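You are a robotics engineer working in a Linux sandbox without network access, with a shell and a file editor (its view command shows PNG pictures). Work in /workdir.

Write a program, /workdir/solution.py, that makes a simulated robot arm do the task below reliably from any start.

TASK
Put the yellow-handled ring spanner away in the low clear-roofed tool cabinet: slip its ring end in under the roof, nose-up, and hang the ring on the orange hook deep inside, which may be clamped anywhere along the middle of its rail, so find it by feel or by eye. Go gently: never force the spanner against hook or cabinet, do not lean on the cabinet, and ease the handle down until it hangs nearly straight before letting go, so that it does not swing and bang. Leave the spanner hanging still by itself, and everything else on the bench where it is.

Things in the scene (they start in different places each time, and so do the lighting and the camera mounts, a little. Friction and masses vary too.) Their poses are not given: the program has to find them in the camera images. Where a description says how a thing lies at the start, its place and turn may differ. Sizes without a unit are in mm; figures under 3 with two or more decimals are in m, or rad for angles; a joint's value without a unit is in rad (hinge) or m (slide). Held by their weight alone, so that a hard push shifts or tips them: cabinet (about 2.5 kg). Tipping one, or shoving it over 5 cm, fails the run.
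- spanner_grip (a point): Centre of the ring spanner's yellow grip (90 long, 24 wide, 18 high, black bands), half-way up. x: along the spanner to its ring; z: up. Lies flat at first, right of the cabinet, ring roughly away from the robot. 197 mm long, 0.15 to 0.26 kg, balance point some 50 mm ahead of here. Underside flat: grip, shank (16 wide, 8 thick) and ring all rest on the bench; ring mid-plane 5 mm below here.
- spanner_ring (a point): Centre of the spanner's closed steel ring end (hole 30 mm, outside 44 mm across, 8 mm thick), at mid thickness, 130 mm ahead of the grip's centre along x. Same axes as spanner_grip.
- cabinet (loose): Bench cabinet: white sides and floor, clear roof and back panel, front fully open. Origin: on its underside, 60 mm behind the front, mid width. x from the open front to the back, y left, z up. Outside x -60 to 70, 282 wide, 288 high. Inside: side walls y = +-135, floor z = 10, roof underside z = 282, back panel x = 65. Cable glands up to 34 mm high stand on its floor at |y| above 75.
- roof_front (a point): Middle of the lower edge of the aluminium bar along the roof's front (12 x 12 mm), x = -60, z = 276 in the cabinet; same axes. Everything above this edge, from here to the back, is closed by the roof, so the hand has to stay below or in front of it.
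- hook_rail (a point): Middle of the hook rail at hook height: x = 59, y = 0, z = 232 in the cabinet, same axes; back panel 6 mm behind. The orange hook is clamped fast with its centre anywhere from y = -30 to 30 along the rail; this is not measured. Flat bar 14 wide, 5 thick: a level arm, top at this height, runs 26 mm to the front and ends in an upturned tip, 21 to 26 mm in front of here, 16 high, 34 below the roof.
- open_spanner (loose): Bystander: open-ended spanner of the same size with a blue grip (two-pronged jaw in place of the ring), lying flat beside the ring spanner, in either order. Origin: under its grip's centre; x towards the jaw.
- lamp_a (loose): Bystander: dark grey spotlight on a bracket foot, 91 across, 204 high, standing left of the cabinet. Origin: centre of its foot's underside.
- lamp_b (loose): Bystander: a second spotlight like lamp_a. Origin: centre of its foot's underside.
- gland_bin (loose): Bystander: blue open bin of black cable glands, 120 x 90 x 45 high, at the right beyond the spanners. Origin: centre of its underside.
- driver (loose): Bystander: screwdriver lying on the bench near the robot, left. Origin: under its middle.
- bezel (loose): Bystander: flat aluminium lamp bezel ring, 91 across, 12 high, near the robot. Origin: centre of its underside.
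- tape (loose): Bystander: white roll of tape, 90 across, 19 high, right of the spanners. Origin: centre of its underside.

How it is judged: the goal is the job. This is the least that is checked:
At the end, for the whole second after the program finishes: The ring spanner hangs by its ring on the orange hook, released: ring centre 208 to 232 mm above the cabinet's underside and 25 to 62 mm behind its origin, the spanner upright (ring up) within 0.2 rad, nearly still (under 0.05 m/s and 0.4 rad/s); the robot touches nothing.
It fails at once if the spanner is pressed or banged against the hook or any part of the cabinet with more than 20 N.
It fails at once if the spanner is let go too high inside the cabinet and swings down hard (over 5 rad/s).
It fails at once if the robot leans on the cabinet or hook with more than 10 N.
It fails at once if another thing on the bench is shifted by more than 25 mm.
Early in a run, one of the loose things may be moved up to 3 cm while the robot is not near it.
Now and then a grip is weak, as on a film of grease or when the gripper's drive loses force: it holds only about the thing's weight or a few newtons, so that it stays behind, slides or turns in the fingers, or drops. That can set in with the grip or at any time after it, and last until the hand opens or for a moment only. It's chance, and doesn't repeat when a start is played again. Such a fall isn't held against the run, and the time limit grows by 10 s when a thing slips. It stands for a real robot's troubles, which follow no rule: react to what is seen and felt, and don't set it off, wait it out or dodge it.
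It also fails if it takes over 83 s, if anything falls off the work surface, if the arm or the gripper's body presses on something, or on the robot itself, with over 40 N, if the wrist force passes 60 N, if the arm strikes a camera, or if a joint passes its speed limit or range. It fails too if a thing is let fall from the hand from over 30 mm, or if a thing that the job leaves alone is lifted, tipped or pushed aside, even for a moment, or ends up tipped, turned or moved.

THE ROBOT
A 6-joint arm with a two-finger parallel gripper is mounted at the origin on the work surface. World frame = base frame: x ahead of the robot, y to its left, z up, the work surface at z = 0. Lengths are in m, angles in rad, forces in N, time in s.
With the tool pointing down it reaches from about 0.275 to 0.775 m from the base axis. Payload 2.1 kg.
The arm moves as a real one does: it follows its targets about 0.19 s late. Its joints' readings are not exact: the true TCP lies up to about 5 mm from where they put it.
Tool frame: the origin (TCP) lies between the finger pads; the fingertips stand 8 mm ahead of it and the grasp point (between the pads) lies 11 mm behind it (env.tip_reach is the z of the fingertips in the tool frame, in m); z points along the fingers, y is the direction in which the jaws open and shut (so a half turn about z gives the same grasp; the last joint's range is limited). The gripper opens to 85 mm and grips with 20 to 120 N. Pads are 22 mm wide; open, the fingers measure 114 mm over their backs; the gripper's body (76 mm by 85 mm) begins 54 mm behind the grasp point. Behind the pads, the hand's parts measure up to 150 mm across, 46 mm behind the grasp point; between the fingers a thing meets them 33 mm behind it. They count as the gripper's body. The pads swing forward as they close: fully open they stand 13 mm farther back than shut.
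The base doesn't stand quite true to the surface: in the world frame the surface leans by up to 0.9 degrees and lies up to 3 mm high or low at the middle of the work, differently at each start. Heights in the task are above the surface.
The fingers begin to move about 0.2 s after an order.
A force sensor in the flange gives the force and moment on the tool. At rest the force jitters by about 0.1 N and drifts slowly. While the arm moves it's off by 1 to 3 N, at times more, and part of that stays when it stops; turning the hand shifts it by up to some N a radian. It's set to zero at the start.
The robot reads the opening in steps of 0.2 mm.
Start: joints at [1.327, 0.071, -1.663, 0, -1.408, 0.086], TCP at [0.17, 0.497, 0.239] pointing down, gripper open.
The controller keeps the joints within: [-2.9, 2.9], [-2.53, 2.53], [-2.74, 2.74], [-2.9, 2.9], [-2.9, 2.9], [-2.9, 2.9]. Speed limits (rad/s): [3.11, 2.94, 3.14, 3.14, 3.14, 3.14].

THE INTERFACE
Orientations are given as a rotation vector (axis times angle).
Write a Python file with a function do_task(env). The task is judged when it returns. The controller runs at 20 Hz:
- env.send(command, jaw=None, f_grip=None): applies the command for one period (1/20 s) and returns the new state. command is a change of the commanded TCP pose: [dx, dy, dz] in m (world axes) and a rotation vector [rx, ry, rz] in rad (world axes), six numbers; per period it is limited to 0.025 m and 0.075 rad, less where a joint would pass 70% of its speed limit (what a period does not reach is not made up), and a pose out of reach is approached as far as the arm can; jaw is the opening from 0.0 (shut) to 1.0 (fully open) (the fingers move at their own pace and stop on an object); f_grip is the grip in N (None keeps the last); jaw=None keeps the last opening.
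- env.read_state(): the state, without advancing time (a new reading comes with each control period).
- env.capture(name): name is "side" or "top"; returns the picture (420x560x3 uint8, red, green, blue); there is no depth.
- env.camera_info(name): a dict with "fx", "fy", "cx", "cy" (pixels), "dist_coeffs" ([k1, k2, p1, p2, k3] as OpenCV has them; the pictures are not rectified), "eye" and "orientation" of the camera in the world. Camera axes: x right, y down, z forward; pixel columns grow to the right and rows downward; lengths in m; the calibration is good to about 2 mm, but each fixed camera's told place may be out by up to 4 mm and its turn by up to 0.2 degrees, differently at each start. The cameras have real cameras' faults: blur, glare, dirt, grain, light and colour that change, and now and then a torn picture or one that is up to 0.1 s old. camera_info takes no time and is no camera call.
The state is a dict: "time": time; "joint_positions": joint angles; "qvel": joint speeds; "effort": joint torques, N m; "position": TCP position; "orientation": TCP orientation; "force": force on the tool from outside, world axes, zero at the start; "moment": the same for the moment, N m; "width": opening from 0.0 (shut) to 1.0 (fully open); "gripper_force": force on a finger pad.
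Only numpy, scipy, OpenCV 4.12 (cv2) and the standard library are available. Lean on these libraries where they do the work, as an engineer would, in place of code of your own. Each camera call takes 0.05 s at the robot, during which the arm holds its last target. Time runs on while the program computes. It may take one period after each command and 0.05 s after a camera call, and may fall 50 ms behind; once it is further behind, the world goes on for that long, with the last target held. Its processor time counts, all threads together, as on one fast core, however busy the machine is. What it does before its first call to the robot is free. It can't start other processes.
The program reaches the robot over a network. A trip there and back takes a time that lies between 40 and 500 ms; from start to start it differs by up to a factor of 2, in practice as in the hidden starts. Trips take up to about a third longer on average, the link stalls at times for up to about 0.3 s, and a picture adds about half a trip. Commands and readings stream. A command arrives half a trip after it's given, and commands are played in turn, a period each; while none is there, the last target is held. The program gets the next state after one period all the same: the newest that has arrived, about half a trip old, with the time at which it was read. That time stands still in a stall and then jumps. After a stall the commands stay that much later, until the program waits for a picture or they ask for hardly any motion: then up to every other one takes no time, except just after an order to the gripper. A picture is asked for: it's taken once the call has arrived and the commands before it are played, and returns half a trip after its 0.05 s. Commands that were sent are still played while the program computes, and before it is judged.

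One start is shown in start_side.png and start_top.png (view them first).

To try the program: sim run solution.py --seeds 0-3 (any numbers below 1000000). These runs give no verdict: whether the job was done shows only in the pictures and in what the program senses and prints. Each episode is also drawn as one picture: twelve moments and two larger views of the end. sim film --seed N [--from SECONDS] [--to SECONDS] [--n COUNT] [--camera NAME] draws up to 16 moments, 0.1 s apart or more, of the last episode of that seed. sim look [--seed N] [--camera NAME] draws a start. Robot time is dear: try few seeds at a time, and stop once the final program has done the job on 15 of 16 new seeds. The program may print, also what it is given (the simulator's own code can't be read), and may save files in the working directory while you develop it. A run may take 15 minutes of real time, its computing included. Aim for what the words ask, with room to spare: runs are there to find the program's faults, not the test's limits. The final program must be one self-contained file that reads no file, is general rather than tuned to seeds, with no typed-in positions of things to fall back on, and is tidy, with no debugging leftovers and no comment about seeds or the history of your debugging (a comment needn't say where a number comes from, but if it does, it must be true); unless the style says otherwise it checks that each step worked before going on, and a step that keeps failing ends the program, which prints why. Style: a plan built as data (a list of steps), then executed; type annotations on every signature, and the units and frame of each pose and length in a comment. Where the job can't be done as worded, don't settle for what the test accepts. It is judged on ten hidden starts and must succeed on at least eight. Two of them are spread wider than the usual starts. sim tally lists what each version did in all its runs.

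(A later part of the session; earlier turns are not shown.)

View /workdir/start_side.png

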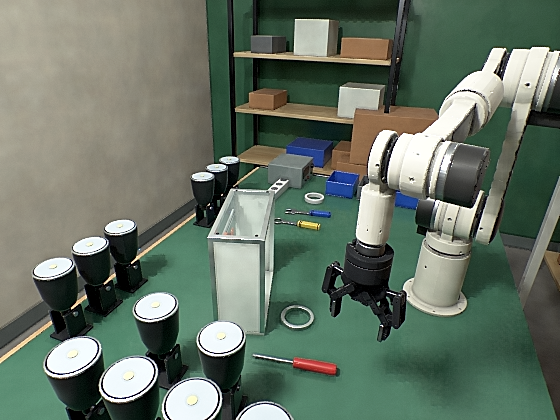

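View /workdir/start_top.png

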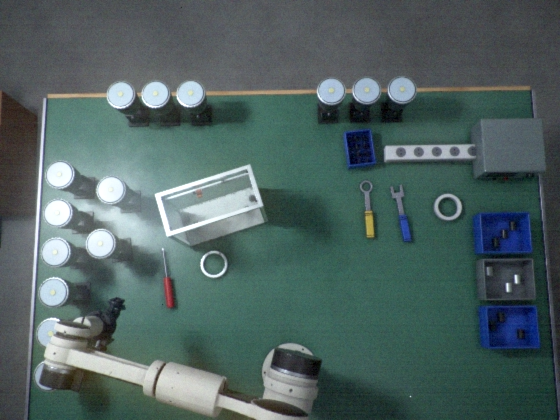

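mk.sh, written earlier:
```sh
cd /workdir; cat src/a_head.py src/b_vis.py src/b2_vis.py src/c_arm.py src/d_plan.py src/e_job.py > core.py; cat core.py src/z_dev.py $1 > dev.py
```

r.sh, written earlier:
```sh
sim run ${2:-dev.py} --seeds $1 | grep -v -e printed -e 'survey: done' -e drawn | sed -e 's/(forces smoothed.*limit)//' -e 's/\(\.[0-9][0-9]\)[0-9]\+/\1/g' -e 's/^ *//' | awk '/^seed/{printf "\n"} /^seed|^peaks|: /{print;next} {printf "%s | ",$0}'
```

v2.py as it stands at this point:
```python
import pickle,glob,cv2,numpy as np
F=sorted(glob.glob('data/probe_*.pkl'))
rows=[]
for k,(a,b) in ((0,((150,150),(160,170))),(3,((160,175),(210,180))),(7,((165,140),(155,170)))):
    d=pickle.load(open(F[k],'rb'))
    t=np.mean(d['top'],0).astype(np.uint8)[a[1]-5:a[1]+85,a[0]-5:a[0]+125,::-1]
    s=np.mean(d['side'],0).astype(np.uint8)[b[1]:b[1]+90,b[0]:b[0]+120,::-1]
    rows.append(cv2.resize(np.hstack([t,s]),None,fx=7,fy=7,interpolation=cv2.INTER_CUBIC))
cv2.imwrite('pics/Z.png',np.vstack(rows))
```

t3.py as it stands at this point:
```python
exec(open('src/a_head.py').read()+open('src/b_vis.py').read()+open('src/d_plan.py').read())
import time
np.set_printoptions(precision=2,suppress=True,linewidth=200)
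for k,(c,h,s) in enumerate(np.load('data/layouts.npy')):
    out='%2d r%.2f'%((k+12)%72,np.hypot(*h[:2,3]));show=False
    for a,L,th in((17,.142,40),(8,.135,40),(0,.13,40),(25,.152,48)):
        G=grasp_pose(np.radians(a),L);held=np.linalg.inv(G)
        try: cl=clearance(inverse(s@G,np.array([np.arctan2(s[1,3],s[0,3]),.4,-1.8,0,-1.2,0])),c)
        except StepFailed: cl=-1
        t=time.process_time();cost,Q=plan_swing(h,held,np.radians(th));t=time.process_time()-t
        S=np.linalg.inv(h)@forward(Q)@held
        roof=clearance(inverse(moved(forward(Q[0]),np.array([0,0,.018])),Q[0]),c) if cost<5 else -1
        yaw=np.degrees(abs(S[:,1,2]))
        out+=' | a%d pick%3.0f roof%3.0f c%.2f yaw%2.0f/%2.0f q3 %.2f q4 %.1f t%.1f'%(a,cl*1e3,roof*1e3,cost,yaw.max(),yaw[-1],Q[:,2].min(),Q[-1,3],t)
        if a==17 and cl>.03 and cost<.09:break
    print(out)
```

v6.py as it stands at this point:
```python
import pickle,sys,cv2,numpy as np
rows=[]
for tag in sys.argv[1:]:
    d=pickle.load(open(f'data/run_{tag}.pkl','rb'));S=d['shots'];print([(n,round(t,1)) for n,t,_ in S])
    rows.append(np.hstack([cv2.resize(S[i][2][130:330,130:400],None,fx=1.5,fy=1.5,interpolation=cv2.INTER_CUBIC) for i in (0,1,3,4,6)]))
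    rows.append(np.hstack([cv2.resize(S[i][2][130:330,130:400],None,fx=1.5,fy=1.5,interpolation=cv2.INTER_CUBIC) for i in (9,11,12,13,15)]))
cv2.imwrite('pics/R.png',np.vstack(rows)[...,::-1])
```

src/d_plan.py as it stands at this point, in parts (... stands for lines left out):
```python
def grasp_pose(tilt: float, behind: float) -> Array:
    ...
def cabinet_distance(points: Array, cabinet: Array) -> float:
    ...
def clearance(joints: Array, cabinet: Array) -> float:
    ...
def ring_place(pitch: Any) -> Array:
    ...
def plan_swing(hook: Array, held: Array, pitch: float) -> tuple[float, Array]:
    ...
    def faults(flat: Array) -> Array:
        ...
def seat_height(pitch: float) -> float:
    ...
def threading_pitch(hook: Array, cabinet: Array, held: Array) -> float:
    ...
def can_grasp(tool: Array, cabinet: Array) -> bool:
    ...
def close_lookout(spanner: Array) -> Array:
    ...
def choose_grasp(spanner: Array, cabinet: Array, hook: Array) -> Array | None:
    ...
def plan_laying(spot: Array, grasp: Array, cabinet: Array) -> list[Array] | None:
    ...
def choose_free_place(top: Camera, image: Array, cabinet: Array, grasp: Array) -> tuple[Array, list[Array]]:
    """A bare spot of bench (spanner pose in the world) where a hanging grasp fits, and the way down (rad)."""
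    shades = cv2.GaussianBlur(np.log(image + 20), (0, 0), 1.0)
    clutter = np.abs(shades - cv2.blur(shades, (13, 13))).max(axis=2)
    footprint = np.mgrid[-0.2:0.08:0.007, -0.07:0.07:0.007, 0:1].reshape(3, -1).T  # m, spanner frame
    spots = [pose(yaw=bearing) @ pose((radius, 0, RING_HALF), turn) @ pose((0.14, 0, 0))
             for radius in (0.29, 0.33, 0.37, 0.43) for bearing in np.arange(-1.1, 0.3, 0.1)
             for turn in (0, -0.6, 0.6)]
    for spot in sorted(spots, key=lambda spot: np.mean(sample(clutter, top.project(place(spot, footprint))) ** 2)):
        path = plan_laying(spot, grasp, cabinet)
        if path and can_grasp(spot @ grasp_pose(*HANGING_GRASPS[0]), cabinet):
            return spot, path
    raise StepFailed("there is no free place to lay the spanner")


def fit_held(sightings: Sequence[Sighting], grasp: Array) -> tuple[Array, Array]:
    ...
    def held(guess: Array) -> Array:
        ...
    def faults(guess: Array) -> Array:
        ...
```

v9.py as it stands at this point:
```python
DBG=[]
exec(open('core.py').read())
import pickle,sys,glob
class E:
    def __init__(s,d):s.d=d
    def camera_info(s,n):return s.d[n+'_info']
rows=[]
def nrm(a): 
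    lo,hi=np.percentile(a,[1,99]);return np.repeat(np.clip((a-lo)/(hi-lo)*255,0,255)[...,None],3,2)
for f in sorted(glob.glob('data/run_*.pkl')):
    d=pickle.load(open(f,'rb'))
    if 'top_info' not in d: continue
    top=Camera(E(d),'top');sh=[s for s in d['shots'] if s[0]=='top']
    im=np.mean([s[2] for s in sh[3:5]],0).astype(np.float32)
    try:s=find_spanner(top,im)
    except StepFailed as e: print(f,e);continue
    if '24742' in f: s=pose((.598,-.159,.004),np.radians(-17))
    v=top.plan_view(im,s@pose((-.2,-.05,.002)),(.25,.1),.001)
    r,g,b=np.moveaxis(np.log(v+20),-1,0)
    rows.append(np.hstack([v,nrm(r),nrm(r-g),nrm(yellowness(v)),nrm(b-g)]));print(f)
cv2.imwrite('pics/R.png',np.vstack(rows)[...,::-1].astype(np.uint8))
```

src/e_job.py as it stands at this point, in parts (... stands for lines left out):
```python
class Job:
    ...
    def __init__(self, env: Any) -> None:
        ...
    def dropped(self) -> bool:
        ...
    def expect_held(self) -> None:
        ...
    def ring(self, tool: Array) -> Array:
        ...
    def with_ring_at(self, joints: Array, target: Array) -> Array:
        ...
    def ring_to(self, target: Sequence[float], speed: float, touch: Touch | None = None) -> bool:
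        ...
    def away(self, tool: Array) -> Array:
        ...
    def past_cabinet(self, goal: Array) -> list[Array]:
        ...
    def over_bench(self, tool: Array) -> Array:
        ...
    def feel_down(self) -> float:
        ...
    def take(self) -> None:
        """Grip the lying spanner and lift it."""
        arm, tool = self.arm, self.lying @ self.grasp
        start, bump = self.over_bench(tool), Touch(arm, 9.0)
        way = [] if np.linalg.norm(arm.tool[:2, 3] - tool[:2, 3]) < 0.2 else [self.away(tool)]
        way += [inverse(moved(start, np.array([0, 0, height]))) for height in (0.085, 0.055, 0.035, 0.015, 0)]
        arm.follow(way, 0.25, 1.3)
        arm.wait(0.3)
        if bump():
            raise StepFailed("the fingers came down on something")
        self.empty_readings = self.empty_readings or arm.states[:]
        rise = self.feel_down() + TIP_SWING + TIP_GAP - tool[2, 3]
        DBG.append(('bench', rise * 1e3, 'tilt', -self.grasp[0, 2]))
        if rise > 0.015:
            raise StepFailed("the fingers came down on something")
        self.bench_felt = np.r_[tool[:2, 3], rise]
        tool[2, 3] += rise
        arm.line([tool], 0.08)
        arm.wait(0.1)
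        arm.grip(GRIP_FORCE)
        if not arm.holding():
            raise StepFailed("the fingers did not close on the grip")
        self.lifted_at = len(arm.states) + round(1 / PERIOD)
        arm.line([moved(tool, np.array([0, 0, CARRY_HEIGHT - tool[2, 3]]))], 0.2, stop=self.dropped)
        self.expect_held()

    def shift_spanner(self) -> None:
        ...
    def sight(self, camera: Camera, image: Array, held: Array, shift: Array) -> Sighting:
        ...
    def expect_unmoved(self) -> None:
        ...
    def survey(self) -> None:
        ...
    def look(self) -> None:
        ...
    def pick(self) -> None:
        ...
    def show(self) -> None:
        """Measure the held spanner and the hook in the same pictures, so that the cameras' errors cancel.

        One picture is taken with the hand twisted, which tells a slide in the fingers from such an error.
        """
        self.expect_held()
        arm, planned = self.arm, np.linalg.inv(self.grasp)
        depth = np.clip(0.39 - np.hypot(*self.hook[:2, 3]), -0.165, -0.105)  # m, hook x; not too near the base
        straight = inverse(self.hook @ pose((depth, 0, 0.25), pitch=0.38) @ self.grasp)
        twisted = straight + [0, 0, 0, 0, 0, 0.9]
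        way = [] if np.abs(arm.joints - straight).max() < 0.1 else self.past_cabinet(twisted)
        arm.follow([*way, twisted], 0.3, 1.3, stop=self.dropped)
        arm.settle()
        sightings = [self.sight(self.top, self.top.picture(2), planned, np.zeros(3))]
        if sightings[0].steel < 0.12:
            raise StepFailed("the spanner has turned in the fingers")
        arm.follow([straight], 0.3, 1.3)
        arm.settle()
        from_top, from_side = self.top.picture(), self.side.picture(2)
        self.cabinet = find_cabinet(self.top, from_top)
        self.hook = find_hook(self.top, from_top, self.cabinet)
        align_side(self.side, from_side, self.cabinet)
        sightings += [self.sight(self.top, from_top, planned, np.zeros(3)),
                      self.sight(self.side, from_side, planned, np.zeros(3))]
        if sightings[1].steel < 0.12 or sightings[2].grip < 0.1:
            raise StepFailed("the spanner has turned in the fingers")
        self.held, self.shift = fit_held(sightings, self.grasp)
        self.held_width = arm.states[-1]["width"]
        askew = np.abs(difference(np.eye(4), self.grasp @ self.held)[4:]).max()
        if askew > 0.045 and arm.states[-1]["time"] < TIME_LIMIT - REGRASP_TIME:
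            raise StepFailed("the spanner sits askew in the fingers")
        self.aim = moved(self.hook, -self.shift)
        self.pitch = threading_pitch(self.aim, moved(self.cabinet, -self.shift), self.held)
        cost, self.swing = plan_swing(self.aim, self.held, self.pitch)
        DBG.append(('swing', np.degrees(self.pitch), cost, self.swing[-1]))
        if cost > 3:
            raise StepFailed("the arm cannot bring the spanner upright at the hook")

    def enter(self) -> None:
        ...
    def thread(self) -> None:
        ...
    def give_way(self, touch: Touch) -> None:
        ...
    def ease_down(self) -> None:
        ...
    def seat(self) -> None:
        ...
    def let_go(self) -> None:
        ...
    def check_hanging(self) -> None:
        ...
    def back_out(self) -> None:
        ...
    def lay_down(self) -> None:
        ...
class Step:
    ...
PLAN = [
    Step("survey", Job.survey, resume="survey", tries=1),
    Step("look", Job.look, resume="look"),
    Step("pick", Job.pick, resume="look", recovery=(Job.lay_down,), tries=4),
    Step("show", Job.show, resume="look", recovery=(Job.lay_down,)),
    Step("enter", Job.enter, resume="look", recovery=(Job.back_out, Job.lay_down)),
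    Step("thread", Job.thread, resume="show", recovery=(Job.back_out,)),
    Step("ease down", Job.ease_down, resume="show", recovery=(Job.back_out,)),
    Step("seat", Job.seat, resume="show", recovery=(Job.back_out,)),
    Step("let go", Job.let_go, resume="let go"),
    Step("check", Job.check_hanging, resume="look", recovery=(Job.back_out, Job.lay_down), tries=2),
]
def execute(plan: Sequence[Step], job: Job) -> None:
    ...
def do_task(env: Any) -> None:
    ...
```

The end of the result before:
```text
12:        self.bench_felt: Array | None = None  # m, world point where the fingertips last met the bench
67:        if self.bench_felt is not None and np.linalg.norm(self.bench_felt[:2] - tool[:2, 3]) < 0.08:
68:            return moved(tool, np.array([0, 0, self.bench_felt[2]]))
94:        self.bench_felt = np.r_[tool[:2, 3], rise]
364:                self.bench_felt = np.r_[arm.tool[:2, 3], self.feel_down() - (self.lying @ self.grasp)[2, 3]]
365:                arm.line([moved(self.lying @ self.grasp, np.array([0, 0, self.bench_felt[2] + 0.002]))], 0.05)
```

```bash
cd /workdir && sh mk.sh && cat > t3.py <<'E'
DBG=[]
exec(open('core.py').read())
import pickle,glob,time
class E:
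    def __init__(s,d):s.d=d
    def camera_info(s,n):return s.d[n+'_info']
D=[pickle.load(open(f,'rb')) for f in sorted(glob.glob('data/probe_*.pkl'))]
i=dict(D[0]['top_info']);i['eye']=np.mean([d['top_info']['eye'] for d in D],0);i['orientation']=Rotation.from_rotvec([d['top_info']['orientation'] for d in D]).mean().as_rotvec()
top=Camera(E({'top_info':i}),'top');L=np.load('data/layouts.npy');V=[];T=[]
for k in range(60):
    img=cv2.imread(f'looks/{k+12}.png')[...,::-1].astype(np.float32);t=time.time()
    s,p=choose_free_place(top,img,L[k,0],grasp_pose(.3,.142));T.append(time.time()-t)
    im=img.astype(np.uint8).copy();cv2.polylines(im,[top.project(place(s,[[-.175,-.06,0],[.05,-.06,0],[.05,.06,0],[-.175,.06,0]])).astype(np.int32)],True,(255,0,0),2);V.append(cv2.resize(im,None,fx=.4,fy=.4,interpolation=cv2.INTER_AREA))
print(np.round(T,1));cv2.imwrite('pics/R.png',np.vstack([np.hstack(V[i:i+7]) for i in range(0,56,7)])[...,::-1])
E
OMP_NUM_THREADS=1 python3 t3.py
```

View /workdir/pics/R.png

```text
[0.3 0.2 0.2 0.2 0.2 0.2 0.2 0.2 0.2 0.1 0.1 0.2 0.2 0.3 0.1 0.1 0.1 0.1
 0.3 0.1 0.2 0.2 0.1 0.1 0.1 0.1 0.2 0.3 0.2 0.2 0.2 0.2 0.2 0.1 0.1 0.1
 0.1 0.2 0.1 0.1 0.1 0.1 0.1 0.1 0.1 0.1 0.1 0.2 0.1 0.1 0.2 0.2 0.2 0.2
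 0.1 0.1 0.2 0.1 0.1 0.1]
```

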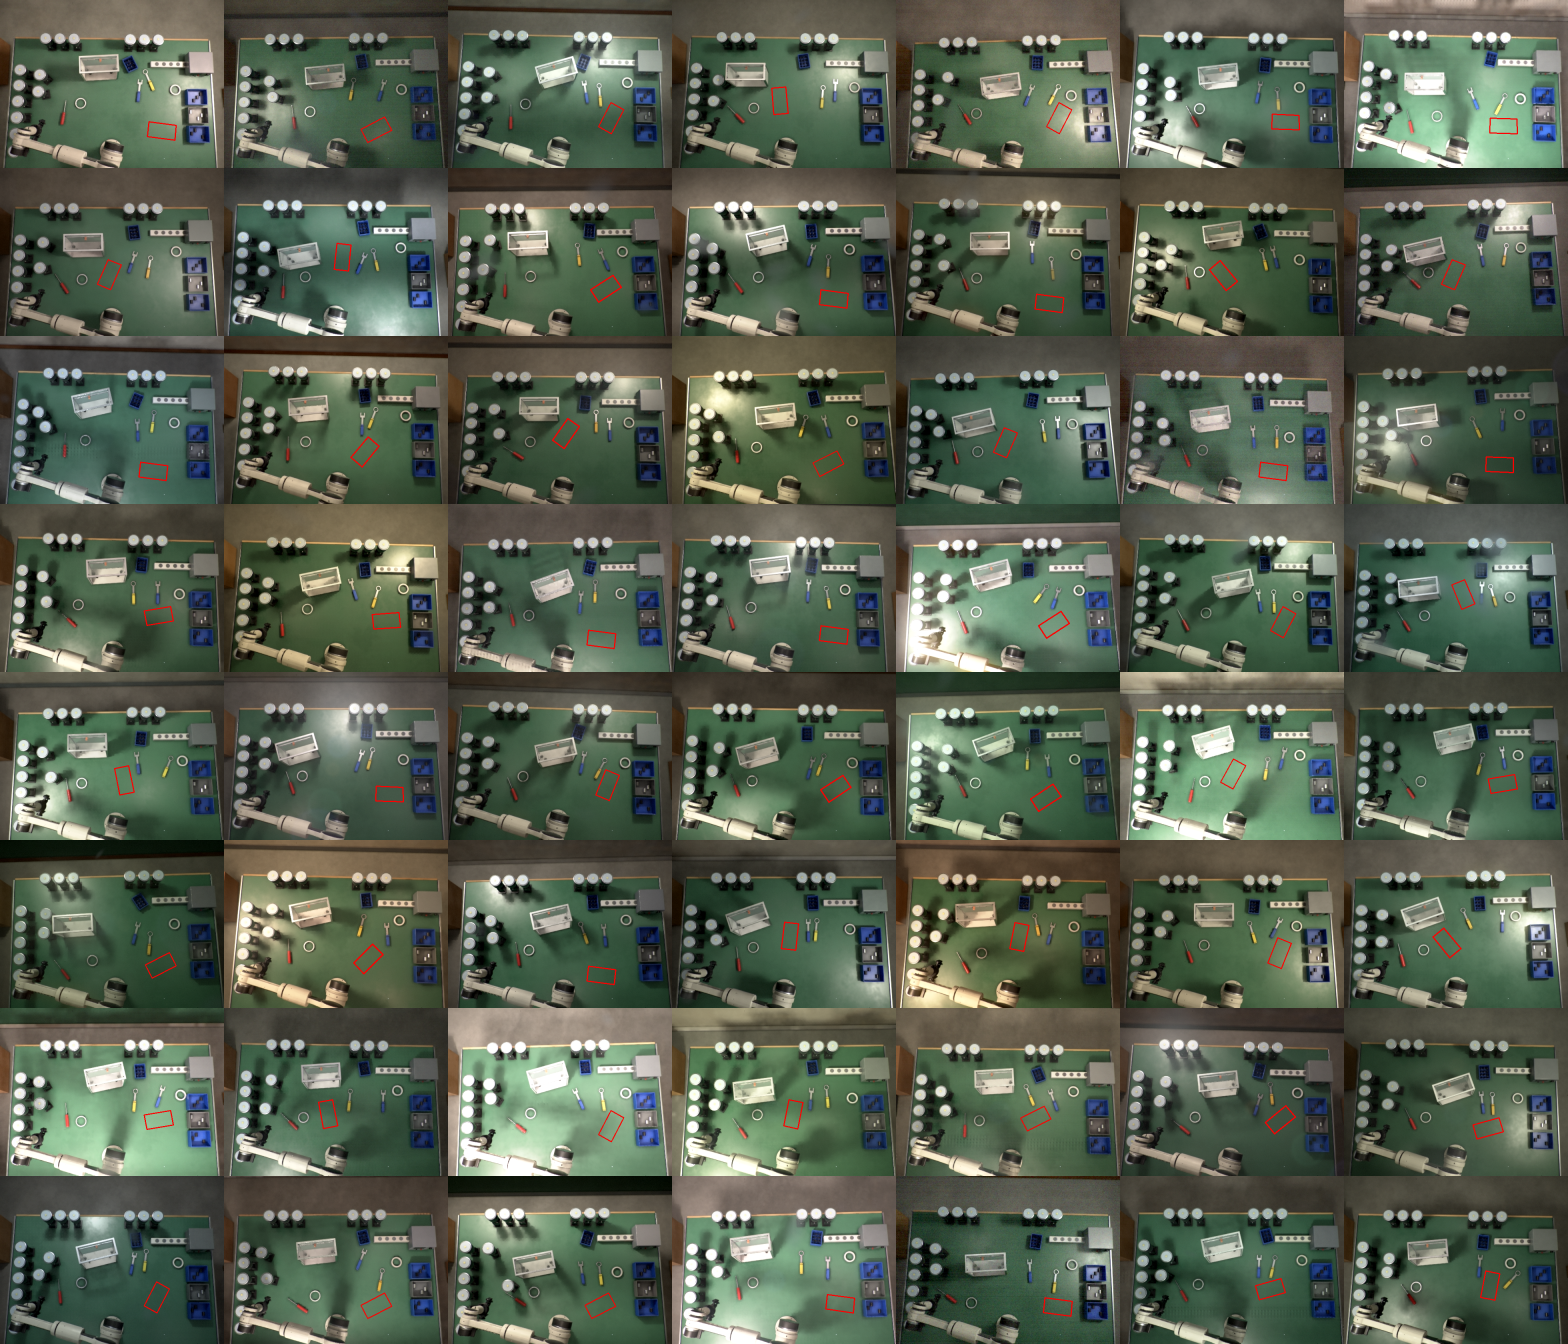

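```bash
cd /workdir && sed -i 's/np.arange(-1.1, 0.3, 0.1)/np.arange(-0.9, 0.3, 0.1)/' src/d_plan.py && sh mk.sh && OMP_NUM_THREADS=1 python3 fake.py show > f1.txt; cut -c1-150 f1.txt | sort -t t -k2 | awk '{print}' | head -80
```

```bash
cd /workdir && sh mk.sh src/h_inj.py; (cat dev.py; echo "INJ=('show',0.5,99,23.6)") > injA.py; sh r.sh 20 injA.py
```

```text
38 r0.54 ok t66 clear out 44 in 14 ring 73 rT265 rW214 lim0.01 spd1.9 tilt0.30 yaw 4/ 0 roll 0 pitch90 []
44 r0.61 ok t66 clear out 49 in 14 ring 83 rT299 rW237 lim0.16 spd1.9 tilt0.30 yaw 7/ 1 roll 0 pitch90 []
54 r0.63 ok t66 clear out 52 in 14 ring 81 rT296 rW237 lim0.16 spd1.9 tilt0.30 yaw 4/ 0 roll 0 pitch90 []
46 r0.64 ok t66 clear out 57 in 14 ring 79 rT298 rW237 lim0.16 spd1.9 tilt0.30 yaw 4/ 0 roll 0 pitch90 []
14 r0.60 ok t66 clear out 83 in 14 ring 83 rT299 rW237 lim0.16 spd1.9 tilt0.30 yaw 6/ 1 roll 0 pitch90 []
42 r0.55 ok t67 clear out 19 in 14 ring 77 rT269 rW224 lim0.02 spd1.9 tilt0.30 yaw 5/ 0 roll 0 pitch90 []
60 r0.53 ok t67 clear out 21 in 14 ring 58 rT262 rW213 lim0.12 spd1.9 tilt0.30 yaw 3/ 1 roll 0 pitch90 []
33 r0.65 ok t67 clear out 31 in 14 ring 50 rT300 rW237 lim0.16 spd1.9 tilt0.30 yaw 3/ 0 roll 0 pitch90 []
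49 r0.55 ok t67 clear out 31 in 14 ring 65 rT260 rW158 lim0.01 spd1.9 tilt0.30 yaw 1/ 0 roll 0 pitch90 []
71 r0.59 ok t67 clear out 34 in 14 ring 82 rT297 rW233 lim0.14 spd1.9 tilt0.30 yaw 3/ 0 roll 0 pitch90 []
55 r0.65 ok t67 clear out 63 in 14 ring 65 rT296 rW237 lim0.16 spd1.9 tilt0.30 yaw 7/ 1 roll 0 pitch90 []
24 r0.65 ok t67 clear out 73 in 14 ring 78 rT299 rW237 lim0.16 spd1.9 tilt0.30 yaw 1/ 0 roll 0 pitch90 []
61 r0.58 ok t67 clear out 98 in 14 ring 78 rT278 rW237 lim0.11 spd1.9 tilt0.30 yaw 1/ 0 roll 0 pitch90 []
66 r0.62 ok t67 clear out104 in 14 ring 81 rT298 rW237 lim0.16 spd1.9 tilt0.30 yaw 1/ 0 roll 0 pitch90 []
22 r0.61 ok t67 clear out129 in 14 ring 78 rT300 rW237 lim0.16 spd1.9 tilt0.30 yaw 2/ 0 roll 0 pitch90 []
56 r0.63 ok t67 clear out132 in 14 ring 81 rT298 rW237 lim0.16 spd1.9 tilt0.30 yaw 3/ 0 roll 0 pitch90 []
37 r0.63 ok t67 clear out141 in 14 ring 78 rT299 rW237 lim0.16 spd1.9 tilt0.30 yaw 0/ 0 roll 0 pitch90 []
 1 r0.59 ok t67 clear out143 in 14 ring 79 rT297 rW237 lim0.15 spd1.9 tilt0.30 yaw 0/ 0 roll 0 pitch90 []
36 r0.67 ok t67 clear out148 in 14 ring 78 rT299 rW237 lim0.16 spd1.9 tilt0.30 yaw 5/ 0 roll 0 pitch90 []
45 r0.64 ok t67 clear out158 in 14 ring 78 rT298 rW237 lim0.16 spd1.9 tilt0.30 yaw 0/ 0 roll 0 pitch90 []
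70 r0.67 ok t67 clear out165 in 14 ring 80 rT298 rW237 lim0.16 spd1.9 tilt0.30 yaw 1/ 0 roll 0 pitch90 []
10 r0.63 ok t68 clear out 23 in 14 ring 74 rT297 rW230 lim0.15 spd1.9 tilt0.30 yaw 8/ 1 roll 0 pitch90 []
35 r0.54 ok t68 clear out 40 in 14 ring 69 rT280 rW231 lim0.16 spd1.9 tilt0.30 yaw 2/ 0 roll 0 pitch90 []
53 r0.64 ok t68 clear out 42 in 14 ring 77 rT292 rW237 lim0.16 spd1.9 tilt0.30 yaw 3/ 0 roll 0 pitch90 []
 4 r0.60 ok t68 clear out 43 in 14 ring 78 rT297 rW237 lim0.16 spd1.9 tilt0.30 yaw 5/ 0 roll 0 pitch90 []
17 r0.58 ok t68 clear out 87 in 14 ring 77 rT281 rW237 lim0.15 spd1.9 tilt0.30 yaw 5/ 0 roll 0 pitch90 []
59 r0.58 ok t68 clear out 91 in 14 ring 77 rT286 rW237 lim0.16 spd1.9 tilt0.30 yaw 5/ 0 roll 0 pitch90 []
34 r0.57 ok t68 clear out 98 in 14 ring 79 rT275 rW234 lim0.12 spd1.9 tilt0.30 yaw 3/ 0 roll 0 pitch90 []
12 r0.65 ok t68 clear out117 in 14 ring 76 rT295 rW237 lim0.16 spd1.9 tilt0.30 yaw 7/ 1 roll 0 pitch90 []
48 r0.63 ok t68 clear out128 in 14 ring 77 rT297 rW237 lim0.16 spd1.9 tilt0.30 yaw 8/ 1 roll 0 pitch90 []
43 r0.57 ok t68 clear out155 in 14 ring 77 rT273 rW232 lim0.14 spd1.9 tilt0.30 yaw 7/ 1 roll 0 pitch90 []
69 r0.62 ok t68 clear out159 in 14 ring 75 rT300 rW237 lim0.16 spd1.9 tilt0.30 yaw 8/ 1 roll 0 pitch90 []
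 8 r0.62 ok t68 clear out159 in 14 ring 77 rT299 rW237 lim0.16 spd1.9 tilt0.30 yaw 9/ 1 roll 0 pitch90 []
26 r0.66 ok t68 clear out163 in 14 ring 79 rT297 rW237 lim0.16 spd1.9 tilt0.30 yaw 4/ 0 roll 0 pitch90 []
50 r0.61 ok t68 clear out166 in 14 ring 76 rT299 rW237 lim0.16 spd1.9 tilt0.30 yaw 7/ 1 roll 0 pitch90 []
58 r0.61 ok t69 clear out 24 in 15 ring 69 rT298 rW230 lim0.16 spd1.9 tilt0.41 yaw 9/ 0 roll 0 pitch90 []
16 r0.50 ok t69 clear out 25 in 14 ring 34 rT214 rW160 lim0.01 spd1.9 tilt0.30 yaw 4/ 1 roll 0 pitch90 []
 0 r0.62 ok t69 clear out 26 in 14 ring 73 rT293 rW222 lim0.06 spd1.9 tilt0.30 yaw 3/ 3 roll 0 pitch90 []
 3 r0.49 ok t69 clear out 44 in 15 ring 30 rT205 rW172 lim0.01 spd1.9 tilt0.41 yaw10/ 0 roll 0 pitch90 []
63 r0.51 ok t69 clear out107 in 15 ring 41 rT219 rW187 lim0.01 spd1.9 tilt0.41 yaw10/ 0 roll 0 pitch90 []
31 r0.55 ok t69 clear out121 in 15 ring 71 rT258 rW213 lim0.14 spd1.9 tilt0.41 yaw10/ 0 roll 0 pitch90 []
62 r0.60 ok t69 clear out128 in 15 ring 70 rT298 rW237 lim0.16 spd1.9 tilt0.41 yaw 9/ 0 roll 0 pitch90 []
52 r0.60 ok t70 clear out 29 in 15 ring 73 rT290 rW229 lim0.06 spd1.9 tilt0.41 yaw 5/ 5 roll 0 pitch90 []
11 r0.63 ok t70 clear out 30 in 14 ring 72 rT299 rW237 lim0.05 spd1.9 tilt0.30 yaw 6/ 6 roll 0 pitch90 []
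 9 r0.60 ok t70 clear out 81 in 15 ring 70 rT295 rW237 lim0.06 spd1.9 tilt0.41 yaw 6/ 6 roll 0 pitch90 []
21 r0.63 ok t70 clear out110 in 14 ring 72 rT299 rW234 lim0.06 spd1.9 tilt0.30 yaw 2/ 2 roll 0 pitch90 []
64 r0.66 ok t70 clear out115 in 14 ring 74 rT299 rW237 lim0.05 spd1.9 tilt0.30 yaw 5/ 5 roll 0 pitch90 []
23 r0.59 ok t70 clear out118 in 15 ring 70 rT288 rW237 lim0.06 spd1.9 tilt0.41 yaw 5/ 5 roll 0 pitch90 []
 5 r0.55 ok t70 clear out132 in 14 ring 71 rT243 rW175 lim0.06 spd1.9 tilt0.30 yaw 6/ 6 roll 1 pitch90 []
47 r0.59 ok t70 clear out136 in 14 ring 70 rT239 rW166 lim0.09 spd1.9 tilt0.30 yaw 1/ 0 roll 0 pitch90 []
28 r0.61 ok t70 clear out145 in 15 ring 69 rT297 rW237 lim0.06 spd1.9 tilt0.41 yaw 6/ 6 roll 0 pitch90 []
 7 r0.63 ok t70 clear out150 in 15 ring 70 rT297 rW237 lim0.06 spd1.9 tilt0.41 yaw 4/ 4 roll 0 pitch90 []
41 r0.64 ok t70 clear out151 in 15 ring 72 rT297 rW237 lim0.06 spd1.9 tilt0.41 yaw 4/ 4 roll 0 pitch90 []
67 r0.61 ok t70 clear out152 in 15 ring 70 rT298 rW237 lim0.06 spd1.9 tilt0.41 yaw 3/ 3 roll 0 pitch90 []
25 r0.56 ok t70 clear out152 in 15 ring 71 rT267 rW228 lim0.16 spd1.9 tilt0.41 yaw10/ 0 roll 0 pitch90 []
68 r0.62 ok t70 clear out153 in 15 ring 72 rT298 rW237 lim0.06 spd1.9 tilt0.41 yaw 3/ 3 roll 0 pitch90 []
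32 r0.61 ok t70 clear out158 in 14 ring 72 rT285 rW211 lim0.06 spd1.9 tilt0.30 yaw 2/ 2 roll 0 pitch90 []
27 r0.64 ok t70 clear out161 in 14 ring 75 rT295 rW237 lim0.05 spd1.9 tilt0.30 yaw 6/ 6 roll 0 pitch90 []
19 r0.60 ok t70 clear out164 in 14 ring 71 rT289 rW213 lim0.06 spd1.9 tilt0.30 yaw 5/ 5 roll 0 pitch90 []
51 r0.64 ok t70 clear out164 in 14 ring 72 rT297 rW237 lim0.06 spd1.9 tilt0.30 yaw 2/ 2 roll 0 pitch90 []
15 r0.65 ok t70 clear out165 in 14 ring 70 rT295 rW223 lim0.10 spd1.9 tilt0.30 yaw 1/ 0 roll 0 pitch90 []
 2 r0.66 ok t70 clear out165 in 14 ring 73 rT295 rW237 lim0.05 spd1.9 tilt0.30 yaw 2/ 2 roll 0 pitch90 []
40 r0.63 ok t70 clear out165 in 14 ring 74 rT298 rW237 lim0.05 spd1.9 tilt0.30 yaw 6/ 6 roll 0 pitch90 []
65 r0.51 ok t71 clear out 90 in 14 ring 45 rT205 rW146 lim0.04 spd1.9 tilt0.30 yaw 7/ 7 roll 1 pitch90 []
 6 r0.51 ok t71 clear out 90 in 15 ring 39 rT202 rW164 lim0.01 spd1.9 tilt0.41 yaw 3/ 2 roll 0 pitch90 []
18 r0.57 ok t71 clear out128 in 14 ring 71 rT235 rW162 lim0.06 spd1.9 tilt0.30 yaw 1/ 0 roll 0 pitch90 []
20 r0.55 ok t71 clear out130 in 14 ring 72 rT239 rW172 lim0.06 spd1.9 tilt0.30 yaw 6/ 6 roll 1 pitch90 []
30 r0.55 ok t71 clear out140 in 15 ring 69 rT254 rW203 lim0.06 spd1.9 tilt0.41 yaw 3/ 3 roll 0 pitch90 []
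39 r0.57 ok t71 clear out144 in 14 ring 71 rT249 rW178 lim0.06 spd1.9 tilt0.30 yaw 2/ 2 roll 0 pitch90 []
57 r0.57 ok t71 clear out146 in 15 ring 68 rT266 rW212 lim0.06 spd1.9 tilt0.41 yaw 3/ 3 roll 0 pitch90 []
29 r0.55 ok t82 clear out 41 in 13 ring 63 rT258 rW207 lim0.03 spd1.9 tilt0.30 yaw 2/ 0 roll 0 pitch90 []
13 r0.57 ok t82 clear out 61 in 13 ring 39 rT274 rW233 lim0.12 spd1.9 tilt0.30 yaw 3/ 0 roll 0 pitch90 []
```

```text

seed 20: ran (68.64 s, 1.57 s of it while the program computed)
peaks : {'wrist_N': 20.29, 'joint_speed': 0.44}
spanner 0.58 | spanner 0.59 | spanner 0.57 | 4.5 s  look: done
bench 6.02 tilt 0.29 | 14.2 s  pick: done
INJECT at 14.70 | top 0.03 0.06 | 18.5 s  show: the spanner has turned in the fingers
spanner 0.57 | spanner 0.57 | 28.9 s  look: done
bench 3.33 tilt 0.29 | 39.5 s  pick: done
top 0.57 0.21 | top 0.47 0.18 | side 0.61 0.31 | fit [ 1.91  0.59  0.02 30.11 10.17 -0.37 -7.39  1.06] [-0.26 -0.46  0.6   0.3   0.31 -0.69 -0.2   0.1  -0.1   0.19  0.39  0.01  0.75  0.25 -0.04 -0.74  0.11] | swing 38.0 0.10 [ 0.76  0.24 -2.49 -2.27 -0.96  2.83] | 46.0 s  show: done
side 0.07 0.26 | inside 0.22 0.07 | peak dF 2.3 [ 1.54  1.24 -1.13] w 21.7 | 48.9 s  enter: done
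land [0.15 0.2  2.16] | peak dF 1.4 [ 1.06  0.91 -0.27] w 21.7 | 53.7 s  thread: done
peak dF 2.0 [ 0.35  0.82 -1.79] w 21.7 | 59.9 s  ease down: done
seat [0.14 0.18 0.42] [-0.02 -0.04  1.  ] | peak dF 4.9 [ 0.01 -0.27  4.88] w 21.7 | 62.5 s  seat: done
peak dF 3.5 [ 0.23  0.32 -3.45] w 55.0 | 64.6 s  let go: done
hang 53.72 0.27 10.36 | 67.2 s  check: done
tag 22976 | 1 run |
```

```bash
cd /workdir && (cat dev.py; echo "INJ=('enter',1.2,0.3,23.6)") > injB.py; (cat dev.py; echo "INJ=('thread',2.0,99,23.6)") > injC.py; (cat dev.py; echo "INJ=('ease down',2.0,99,23.6)") > injD.py; sh r.sh 16 injB.py; sh r.sh 49 injC.py; sh r.sh 65 injD.py
```

```text

seed 16: stopped at 83.00 s: out of time (83.0 s, 2.92 s of it while the program computed)
peaks : {'wrist_N': 30.29, 'joint_speed': 0.44}
spanner 0.37 | spanner 0.37 | spanner 0.37 | 4.5 s  look: done
bench 6.96 tilt 0.29 | 14.5 s  pick: done
top 0.48 0.16 | top 0.48 0.14 | side 0.45 0.2 | fit [ 4.26 -1.15 -0.14 48.71 16.6  -4.07 -5.86 -4.89] [ 0.32  0.24 -0.01 -0.21 -0.45  1.   -0.45  0.02 -0.11  0.43 -0.77 -0.09  1.22  0.41 -0.41 -0.59 -0.49] | 21.6 s  show: the spanner sits askew in the fingers
spanner 0.2 | spanner 0.2 | 31.2 s  look: done
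bench 6.91 tilt 0.29 | 41.4 s  pick: done
top 0.49 0.16 | top 0.5 0.15 | side 0.37 0.19 | fit [ 2.62 -1.41 -0.11 45.04 15.16 -3.74 -6.61 -4.26] [ 0.4   0.45 -0.31 -0.38 -0.63  1.4  -0.07  0.01 -0.06  0.26 -0.94 -0.07  1.13  0.38 -0.37 -0.66 -0.43] | swing 38.0 0.02 [ 0.35  0.08 -2.57  0.3   0.78 -0.1 ] | 47.8 s  show: done
INJECT at 49.13 | side 0.08 0.11 | inside 11.79 7.62 | side 0.08 0.11 | inside 11.43 7.67 | peak dF 2.6 [ 0.91  0.31 -2.4 ] w 21.6 | 51.6 s  enter: the spanner has moved in the fingers
hang 15.16 13.34 16.10 | spanner 0.19 | hang 17.59 14.25 15.26 | spanner 0.18 | 62.5 s  look: done
bench 6.98 tilt 0.29 | 73.0 s  pick: done
top 0.49 0.16 | top 0.48 0.15 | side 0.44 0.18 | fit [ 1.65 -1.4  -0.11 50.26 14.69 -3.72 -6.65 -4.64] [ 0.4   0.63 -0.62 -0.72 -0.82  1.72  1.25  0.1  -0.04  0.17 -0.94 -0.07  1.26  0.37 -0.37 -0.66 -0.46] | swing 38.0 0.02 [ 0.35  0.07 -2.57  0.3   0.77 -0.1 ] | 79.5 s  show: done
side 0.05 0.29 | inside 2.89 0.23 | peak dF 2.2 [-1.75  1.22  0.67] w 21.7 | 82.3 s  enter: done
peak dF 1.0 [-0.78 -0.58  0.37] w 21.7 | 1 run | 
seed 49: ran (56.71 s, 1.44 s of it while the program computed)
peaks : {'wrist_N': 25.21, 'joint_speed': 0.4}
spanner 0.67 | spanner 0.67 | spanner 0.67 | 4.5 s  look: done
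bench 1.79 tilt -0.24 | 15.1 s  pick: the spanner has left the fingers
spanner 0.66 | spanner 0.66 | 18.1 s  look: done
bench 2.48 tilt -0.0 | 26.7 s  pick: done
top 0.65 0.22 | top 0.66 0.26 | side 0.4 0.33 | fit [ 5.54  0.05 -0.15 -7.13  8.66  0.17 -2.03 -7.36] [-0.07 -0.03  0.13  0.19  0.04 -0.12 -0.65  0.02 -0.16  0.55  0.04 -0.1  -0.18  0.22  0.02 -0.2  -0.74] | swing 38.0 0.03 [ 0.26  0.5  -2.45  0.04  1.37 -0.01] | 32.8 s  show: done
side 0.07 0.28 | inside 0.57 0.29 | peak dF 2.3 [-1.08  1.94  0.34] w 21.9 | 35.7 s  enter: done
INJECT at 37.73 | land [ 0.16  0.14 -0.23] | peak dF 1.3 [0.74 0.2  1.01] w 23.6 | 41.2 s  thread: done
peak dF 1.9 [-0.86 -0.28 -1.72] w 23.6 | 46.8 s  ease down: done
seat [ 0.21  0.05 -2.12] [ 0.34 -0.01  0.94] | peak dF 4.8 [ 0.54 -0.36  4.79] w 23.6 | 50.4 s  seat: done
peak dF 3.0 [-0.42  1.65 -2.41] w 55.0 | 52.5 s  let go: done
hang 30.03 10.59 9.81 | 55.3 s  check: done
tag 22861 | 1 run | 
seed 65: ran (44.39 s, 1.72 s of it while the program computed)
peaks : {'wrist_N': 15.64, 'joint_speed': 0.42}
spanner 0.46 | spanner 0.44 | spanner 0.44 | 4.5 s  look: done
bench 2.52 tilt 0.29 | 15.6 s  pick: done
top 0.56 0.23 | top 0.5 0.18 | side 0.15 0.22 | fit [  1.46  -0.57   0.06 -17.51  -2.99   3.78   1.42   3.32] [ 0.2  -0.17  0.4   0.17  0.27 -0.2  -1.37 -0.13  0.03  0.15 -0.38  0.04 -0.44 -0.07  0.38  0.14  0.33] | swing 38.0 0.07 [ 0.7   0.17 -2.61 -2.29 -1.01  2.83] | 22.8 s  show: done
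side 0.04 0.23 | inside 0.09 0.33 | peak dF 1.6 [-1.35  0.61 -0.73] w 21.7 | 25.3 s  enter: done
land [0.11 0.25 3.71] | peak dF 1.4 [ 1.12 -0.21  0.8 ] w 21.7 | 30.1 s  thread: done
INJECT at 32.09 | peak dF 2.7 [ 1.53 -0.06  2.17] w 23.6 | 36.0 s  ease down: done
seat [0.06 0.21 2.21] [ 0.4  -0.39  0.83] | peak dF 3.3 [ 0.94 -0.38  3.19] w 23.6 | 38.1 s  seat: done
peak dF 2.8 [ 0.92  0.65 -2.52] w 55.0 | 40.2 s  let go: done
hang 26.47 5.27 9.46 | 42.9 s  check: done
tag 24598 | 1 run |
```

```bash
cd /workdir && cat > v10.py <<'E'
DBG=[]
exec(open('core.py').read())
import pickle,glob
np.set_printoptions(precision=1,suppress=True,linewidth=220)
for f in sorted(glob.glob('data/run_*.pkl')):
    d=pickle.load(open(f,'rb'));j=d['job'];S=d['states']
    i=[i for n,i in d['marks'] if n=='enter']
    if not i: continue
    w=[S[k]['width']*85 for k in (i[-1]-100,i[-1],[i for n,i in d['marks'] if n=='seat'][-1])]
    print(f,difference(np.eye(4),j['grasp']@j['held'])*1e3,'shift',j['shift']*1e3,'w',np.array(w),'hook',j['hook'][:2,3].round(2)*100,'yaw',round(np.degrees(np.arctan2(j['hook'][1,0],j['hook'][0,0]))),'tilt',round(-j['grasp'][0,2],2),'eye',np.array(d.get('top_info',{'eye':[0]})['eye'])*100)
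E
python3 v10.py
```

```bash
cd /workdir && sim film --seed 16 --from 18 --to 21 --n 4 --camera top
```

```text
data/run_20072.pkl [-0.   1.1  0.8  0.  -7.1  8.2] shift [ 2.2 -3.  -9.6] w [21.7 21.7 21.7] hook [62. 19.] yaw 5 tilt 0.41 eye [ 20.1  -3.5 177.5]
data/run_21070.pkl [  3.2   2.3   3.5   0.2 -24.5  15.8] shift [ 1.3 -5.6 -1.1] w [21.7 21.7 21.7] hook [46. 17.] yaw 12 tilt 0.41 eye [ 21.1  -1.2 179.1]
data/run_21837.pkl [-0.   0.9  0.8  0.  -6.5 12.4] shift [ 3.9 -2.3 -3.7] w [21.7 21.7 21.7] hook [60.  6.] yaw 1 tilt 0.3 eye [ 21.8  -0.7 179.7]
data/run_22482.pkl [ 6.6  0.5  0.2  0.  -2.8  5.4] shift [ 0.2 -0.8 -4.3] w [21.7 21.7 21.7] hook [51. 22.] yaw 5 tilt 0.3 eye [ 22.5  -1.7 178.3]
data/run_22861.pkl [ 5.6 -0.9  1.  -0.  -8.7 -7.1] shift [ 0.2 -2.  -7.4] w [21.9 21.9 23.6] hook [53.  8.] yaw 12 tilt -0.0 eye [ 22.9  -4.6 178.5]
data/run_22976.pkl [  1.9   4.8   1.4   0.2 -10.2  30.1] shift [-0.4 -7.4  1.1] w [21.7 21.7 21.7] hook [47. 25.] yaw 11 tilt 0.3 eye [ 23.    2.9 179.5]
data/run_22998.pkl [  0.8  -0.7   1.3  -0.  -10.9  -0.9] shift [ 4.4  1.7 -9.4] w [21.7 21.7 21.7] hook [58. 21.] yaw 0 tilt 0.3 eye [ 23.   -3.  177.3]
data/run_23158.pkl [  5.2  -1.9   2.   -0.1 -15.3 -14.5] shift [ 0.6  0.1 -4.3] w [21.7 21.7 21.7] hook [62. 24.] yaw 1 tilt 0.3 eye [ 23.2  -1.3 180.1]
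data/run_23590.pkl [ 11.2  -4.    0.1  -0.   -1.6 -24.1] shift [-6.6  4.5 -2.2] w [21.7 21.7 21.7] hook [57. 15.] yaw 19 tilt 0.3 eye [ 23.6  -0.4 179.6]
data/run_24229.pkl [ 3.6 -0.9  0.5 -0.  -4.5 -3.8] shift [ 2.   0.2 -5.6] w [21.7 21.7 21.7] hook [58. 20.] yaw 6 tilt 0.41 eye [ 24.2  -2.7 178. ]
data/run_24598.pkl [  1.4  -3.   -0.4   0.    3.  -17.5] shift [3.8 1.4 3.3] w [21.7 21.7 23.6] hook [45. 20.] yaw 5 tilt 0.3 eye [ 24.6  -1.  177.1]
data/run_24742.pkl [  1.7   1.5   2.5   0.1 -18.5   9.6] shift [-1.4 -0.8 -1.2] w [21.7 21.7 21.7] hook [54.  6.] yaw 6 tilt 0.3 eye [ 24.7   0.6 177.5]
data/run_26076.pkl [ 8.1  5.2 -0.8 -0.1  4.2 38.6] shift [-3.4 -7.5 -4.5] w [21.9 21.9 21.9] hook [47. 15.] yaw 10 tilt 0.41 eye [ 26.1  -0.1 177.9]
data/run_26421.pkl [ -5.1  -2.3   0.9  -0.1  -7.9 -19.9] shift [ 8.7  2.4 -4.5] w [21.9 21.9 21.9] hook [59.  4.] yaw 5 tilt -0.0 eye [ 26.4  -1.6 180. ]
data/run_26856.pkl [  5.   -1.6   0.5  -0.   -4.1 -10.1] shift [-0.3  0.2 -2.1] w [21.7 21.7 21.7] hook [57. 16.] yaw 3 tilt 0.41 eye [ 26.9  -2.2 180.5]
data/run_27118.pkl [ 4.2  1.4 -0.4 -0.   1.4 10.3] shift [-0.8 -3.2 -5.8] w [21.7 21.7 21.7] hook [46. 21.] yaw 8 tilt 0.41 eye [ 27.1  -2.5 178.9]
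```

```text
picture: /workdir/pics/part_6_16.png
```

```bash
cd /workdir && python3 - <<'E'
s=open('src/e_job.py').read()
s=s.replace('''        """Grip the lying spanner and lift it."""
        arm, tool = self.arm, self.lying @ self.grasp
''','''        """Grip the lying spanner and lift it, allowing for the cameras' shift if that is known by now."""
        arm, tool = self.arm, moved(self.lying @ self.grasp, -self.shift * [1, 1, 0])
''')
s=s.replace('''        askew = np.abs(difference(np.eye(4), self.grasp @ self.held)[4:]).max()
        if askew > 0.045 and arm''','''        droop, yaw = np.abs(difference(np.eye(4), self.grasp @ self.held)[4:])  # rad
        if (droop > 0.05 or yaw > 0.07) and arm''')
open('src/e_job.py','w').write(s)
s=open('src/b_vis.py').read()
s=s.replace("if score < 0.15:","if score < 0.1:")
open('src/b_vis.py','w').write(s)
E
sh mk.sh; sh r.sh 16,3,6
```

```text

seed 16: ran (71.61 s, 2.86 s of it while the program computed)
peaks : {'wrist_N': 36.73, 'joint_speed': 0.44}
spanner 0.37 | spanner 0.37 | spanner 0.36 | 4.5 s  look: done
bench 6.95 tilt 0.29 | 14.7 s  pick: done
top 0.48 0.18 | top 0.48 0.14 | side 0.46 0.22 | fit [  6.72  -0.7   -0.31   3.89 -87.33  -4.28  -6.17 -11.46] [ 0.13  0.01  0.33 -0.16  0.1  -0.07 -0.13 -0.45  0.31  0.67 -0.47 -0.2   0.1  -2.18 -0.43 -0.62 -1.15] | 21.8 s  show: the spanner sits askew in the fingers
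spanner 0.2 | spanner 0.19 | 30.2 s  look: done
bench 6.94 tilt 0.29 | 41.8 s  pick: done
top 0.47 0.16 | top 0.49 0.15 | side 0.4 0.21 | fit [ 4.55 -1.3  -0.11 11.81 13.54 -4.35 -5.94 -3.54] [ 0.35  0.38 -0.17 -0.24 -0.45  1.01 -0.55 -0.01 -0.08  0.45 -0.86 -0.07  0.3   0.34 -0.44 -0.59 -0.35] | swing 38.0 0.03 [ 0.36  0.09 -2.56  0.33  0.79 -0.14] | 48.4 s  show: done
side 0.06 0.27 | inside 2.44 0.13 | peak dF 2.2 [-1.65 -1.03 -1.04] w 21.7 | 51.1 s  enter: done
land [0.13 0.19 2.53] | peak dF 1.1 [-0.98  0.37  0.19] w 21.7 | 56.0 s  thread: done
peak dF 1.9 [-1.12  0.8  -1.35] w 21.7 | 61.5 s  ease down: done
seat [ 0.21  0.04 -1.59] [0.22 0.04 0.97] | peak dF 4.9 [0.17 0.67 4.9 ] w 21.7 | 65.0 s  seat: done
peak dF 3.5 [ 1.05  0.23 -3.3 ] w 55.0 | 67.2 s  let go: done
hang 65.49 15.46 14.28 | 70.1 s  check: done
tag 22853 | 
seed 3: ran (48.67 s, 1.96 s of it while the program computed)
peaks : {'wrist_N': 20.59, 'joint_speed': 0.43}
spanner 0.63 | spanner 0.63 | spanner 0.62 | 4.5 s  look: done
bench -2.70 tilt 0.40 | 17.7 s  pick: done
top 0.57 0.18 | top 0.31 0.14 | side 0.57 0.24 | fit [ 3.67  0.12 -0.04 15.21 16.57  1.42 -5.35 -0.09] [-0.1   0.14 -0.24  0.09 -0.22  0.3  -0.07  0.09 -0.1   0.37  0.08 -0.03  0.38  0.41  0.14 -0.54 -0.01] | swing 40.0 0.10 [ 0.65 -0.06 -2.57  0.76  0.6  -0.45] | 24.9 s  show: done
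side 0.07 0.2 | inside 0.16 0.38 | peak dF 2.0 [-1.01  1.71  0.  ] w 21.7 | 27.6 s  enter: done
land [0.14 0.22 1.09] | peak dF 1.6 [0.32 0.41 1.51] w 21.7 | 32.9 s  thread: done
peak dF 2.1 [-0.24  0.22 -2.06] w 21.7 | 38.9 s  ease down: done
seat [ 0.27 -0.22 -0.74] [ 0.16 -0.24  0.96] | peak dF 6.8 [ 0.89 -0.65  6.75] w 21.7 | 42.1 s  seat: done
peak dF 5.3 [-0.45  0.6  -5.21] w 55.0 | 44.3 s  let go: done
hang 49.47 17.46 17.74 | 47.2 s  check: done
tag 21070 | 
seed 6: stopped at 83.00 s: out of time (83.0 s, 1.72 s of it while the program computed)
peaks : {'wrist_N': 13.18, 'joint_speed': 0.43}
spanner 0.53 | spanner 0.53 | spanner 0.52 | 4.5 s  look: done
bench 4.86 tilt 0.40 | 15.4 s  pick: done
top 0.55 0.22 | top 0.57 0.15 | side 0.67 0.27 | fit [ 4.94  0.03 -0.2   8.95  4.32 -0.79 -2.78 -6.06] [-0.06  0.04  0.03  0.01 -0.09  0.08  0.03  0.05 -0.11  0.49  0.02 -0.13  0.22  0.11 -0.08 -0.28 -0.61] | swing 38.0 0.04 [ 0.53  0.02 -2.62 -2.51 -0.71  2.83] | 22.2 s  show: done
side 0.08 0.24 | inside 2.01 0.01 | peak dF 2.2 [-1.24  1.32  1.25] w 21.7 | 24.8 s  enter: done
land [0.14 0.23 1.19] | peak dF 1.7 [0.7  0.21 1.53] w 21.7 | 30.0 s  thread: done
peak dF 3.0 [-1.33 -1.01 -2.52] w 21.7 | 36.6 s  ease down: done
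peak dF 0.0 [0. 0. 0.] w 21.7 | 36.6 s  seat: the tool cannot reach [0.5  0.21 0.06]
top 0.58 0.23 | top 0.56 0.14 | side 0.68 0.27 | fit [ 4.49 -0.27 -0.19  9.27  1.64 -0.47 -2.87 -6.02] [ 0.04  0.35 -0.43 -0.05 -0.39  0.67 -0.09 -0.01 -0.06  0.45 -0.18 -0.13  0.23  0.04 -0.05 -0.29 -0.6 ] | swing 38.0 0.04 [ 0.54  0.02 -2.62 -2.5  -0.71  2.83] | 50.7 s  show: done
side 0.07 0.25 | inside 1.88 0.11 | peak dF 2.2 [-2.09  0.06  0.69] w 21.7 | 53.4 s  enter: done
land [0.14 0.23 0.42] | peak dF 1.4 [ 0.67 -0.49  1.18] w 21.7 | 58.8 s  thread: done
peak dF 1.8 [-0.14 -1.15 -1.39] w 21.7 | 65.4 s  ease down: done
peak dF 0.0 [0. 0. 0.] w 21.7 | 65.4 s  seat: the tool cannot reach [0.5  0.21 0.06]
top 0.57 0.23 | top 0.55 0.16 | side 0.68 0.26 | fit [ 5.48  0.2  -0.2   5.11  3.46 -0.96 -2.65 -6.01] [-0.12  0.08 -0.07  0.02 -0.11  0.06  0.19  0.07 -0.12  0.55  0.13 -0.14  0.13  0.09 -0.1  -0.26 -0.6 ] | swing 38.0 0.04 [ 0.53  0.02 -2.62 -2.51 -0.71  2.83] | 79.3 s  show: done
side 0.07 0.26 | inside 0.55 0.09 | peak dF 2.5 [-1.74  1.54 -1.04] w 21.7 | 81.9 s  enter: done
peak dF 1.0 [-0.05  0.72 -0.62] w 21.7 | 3 run |
```

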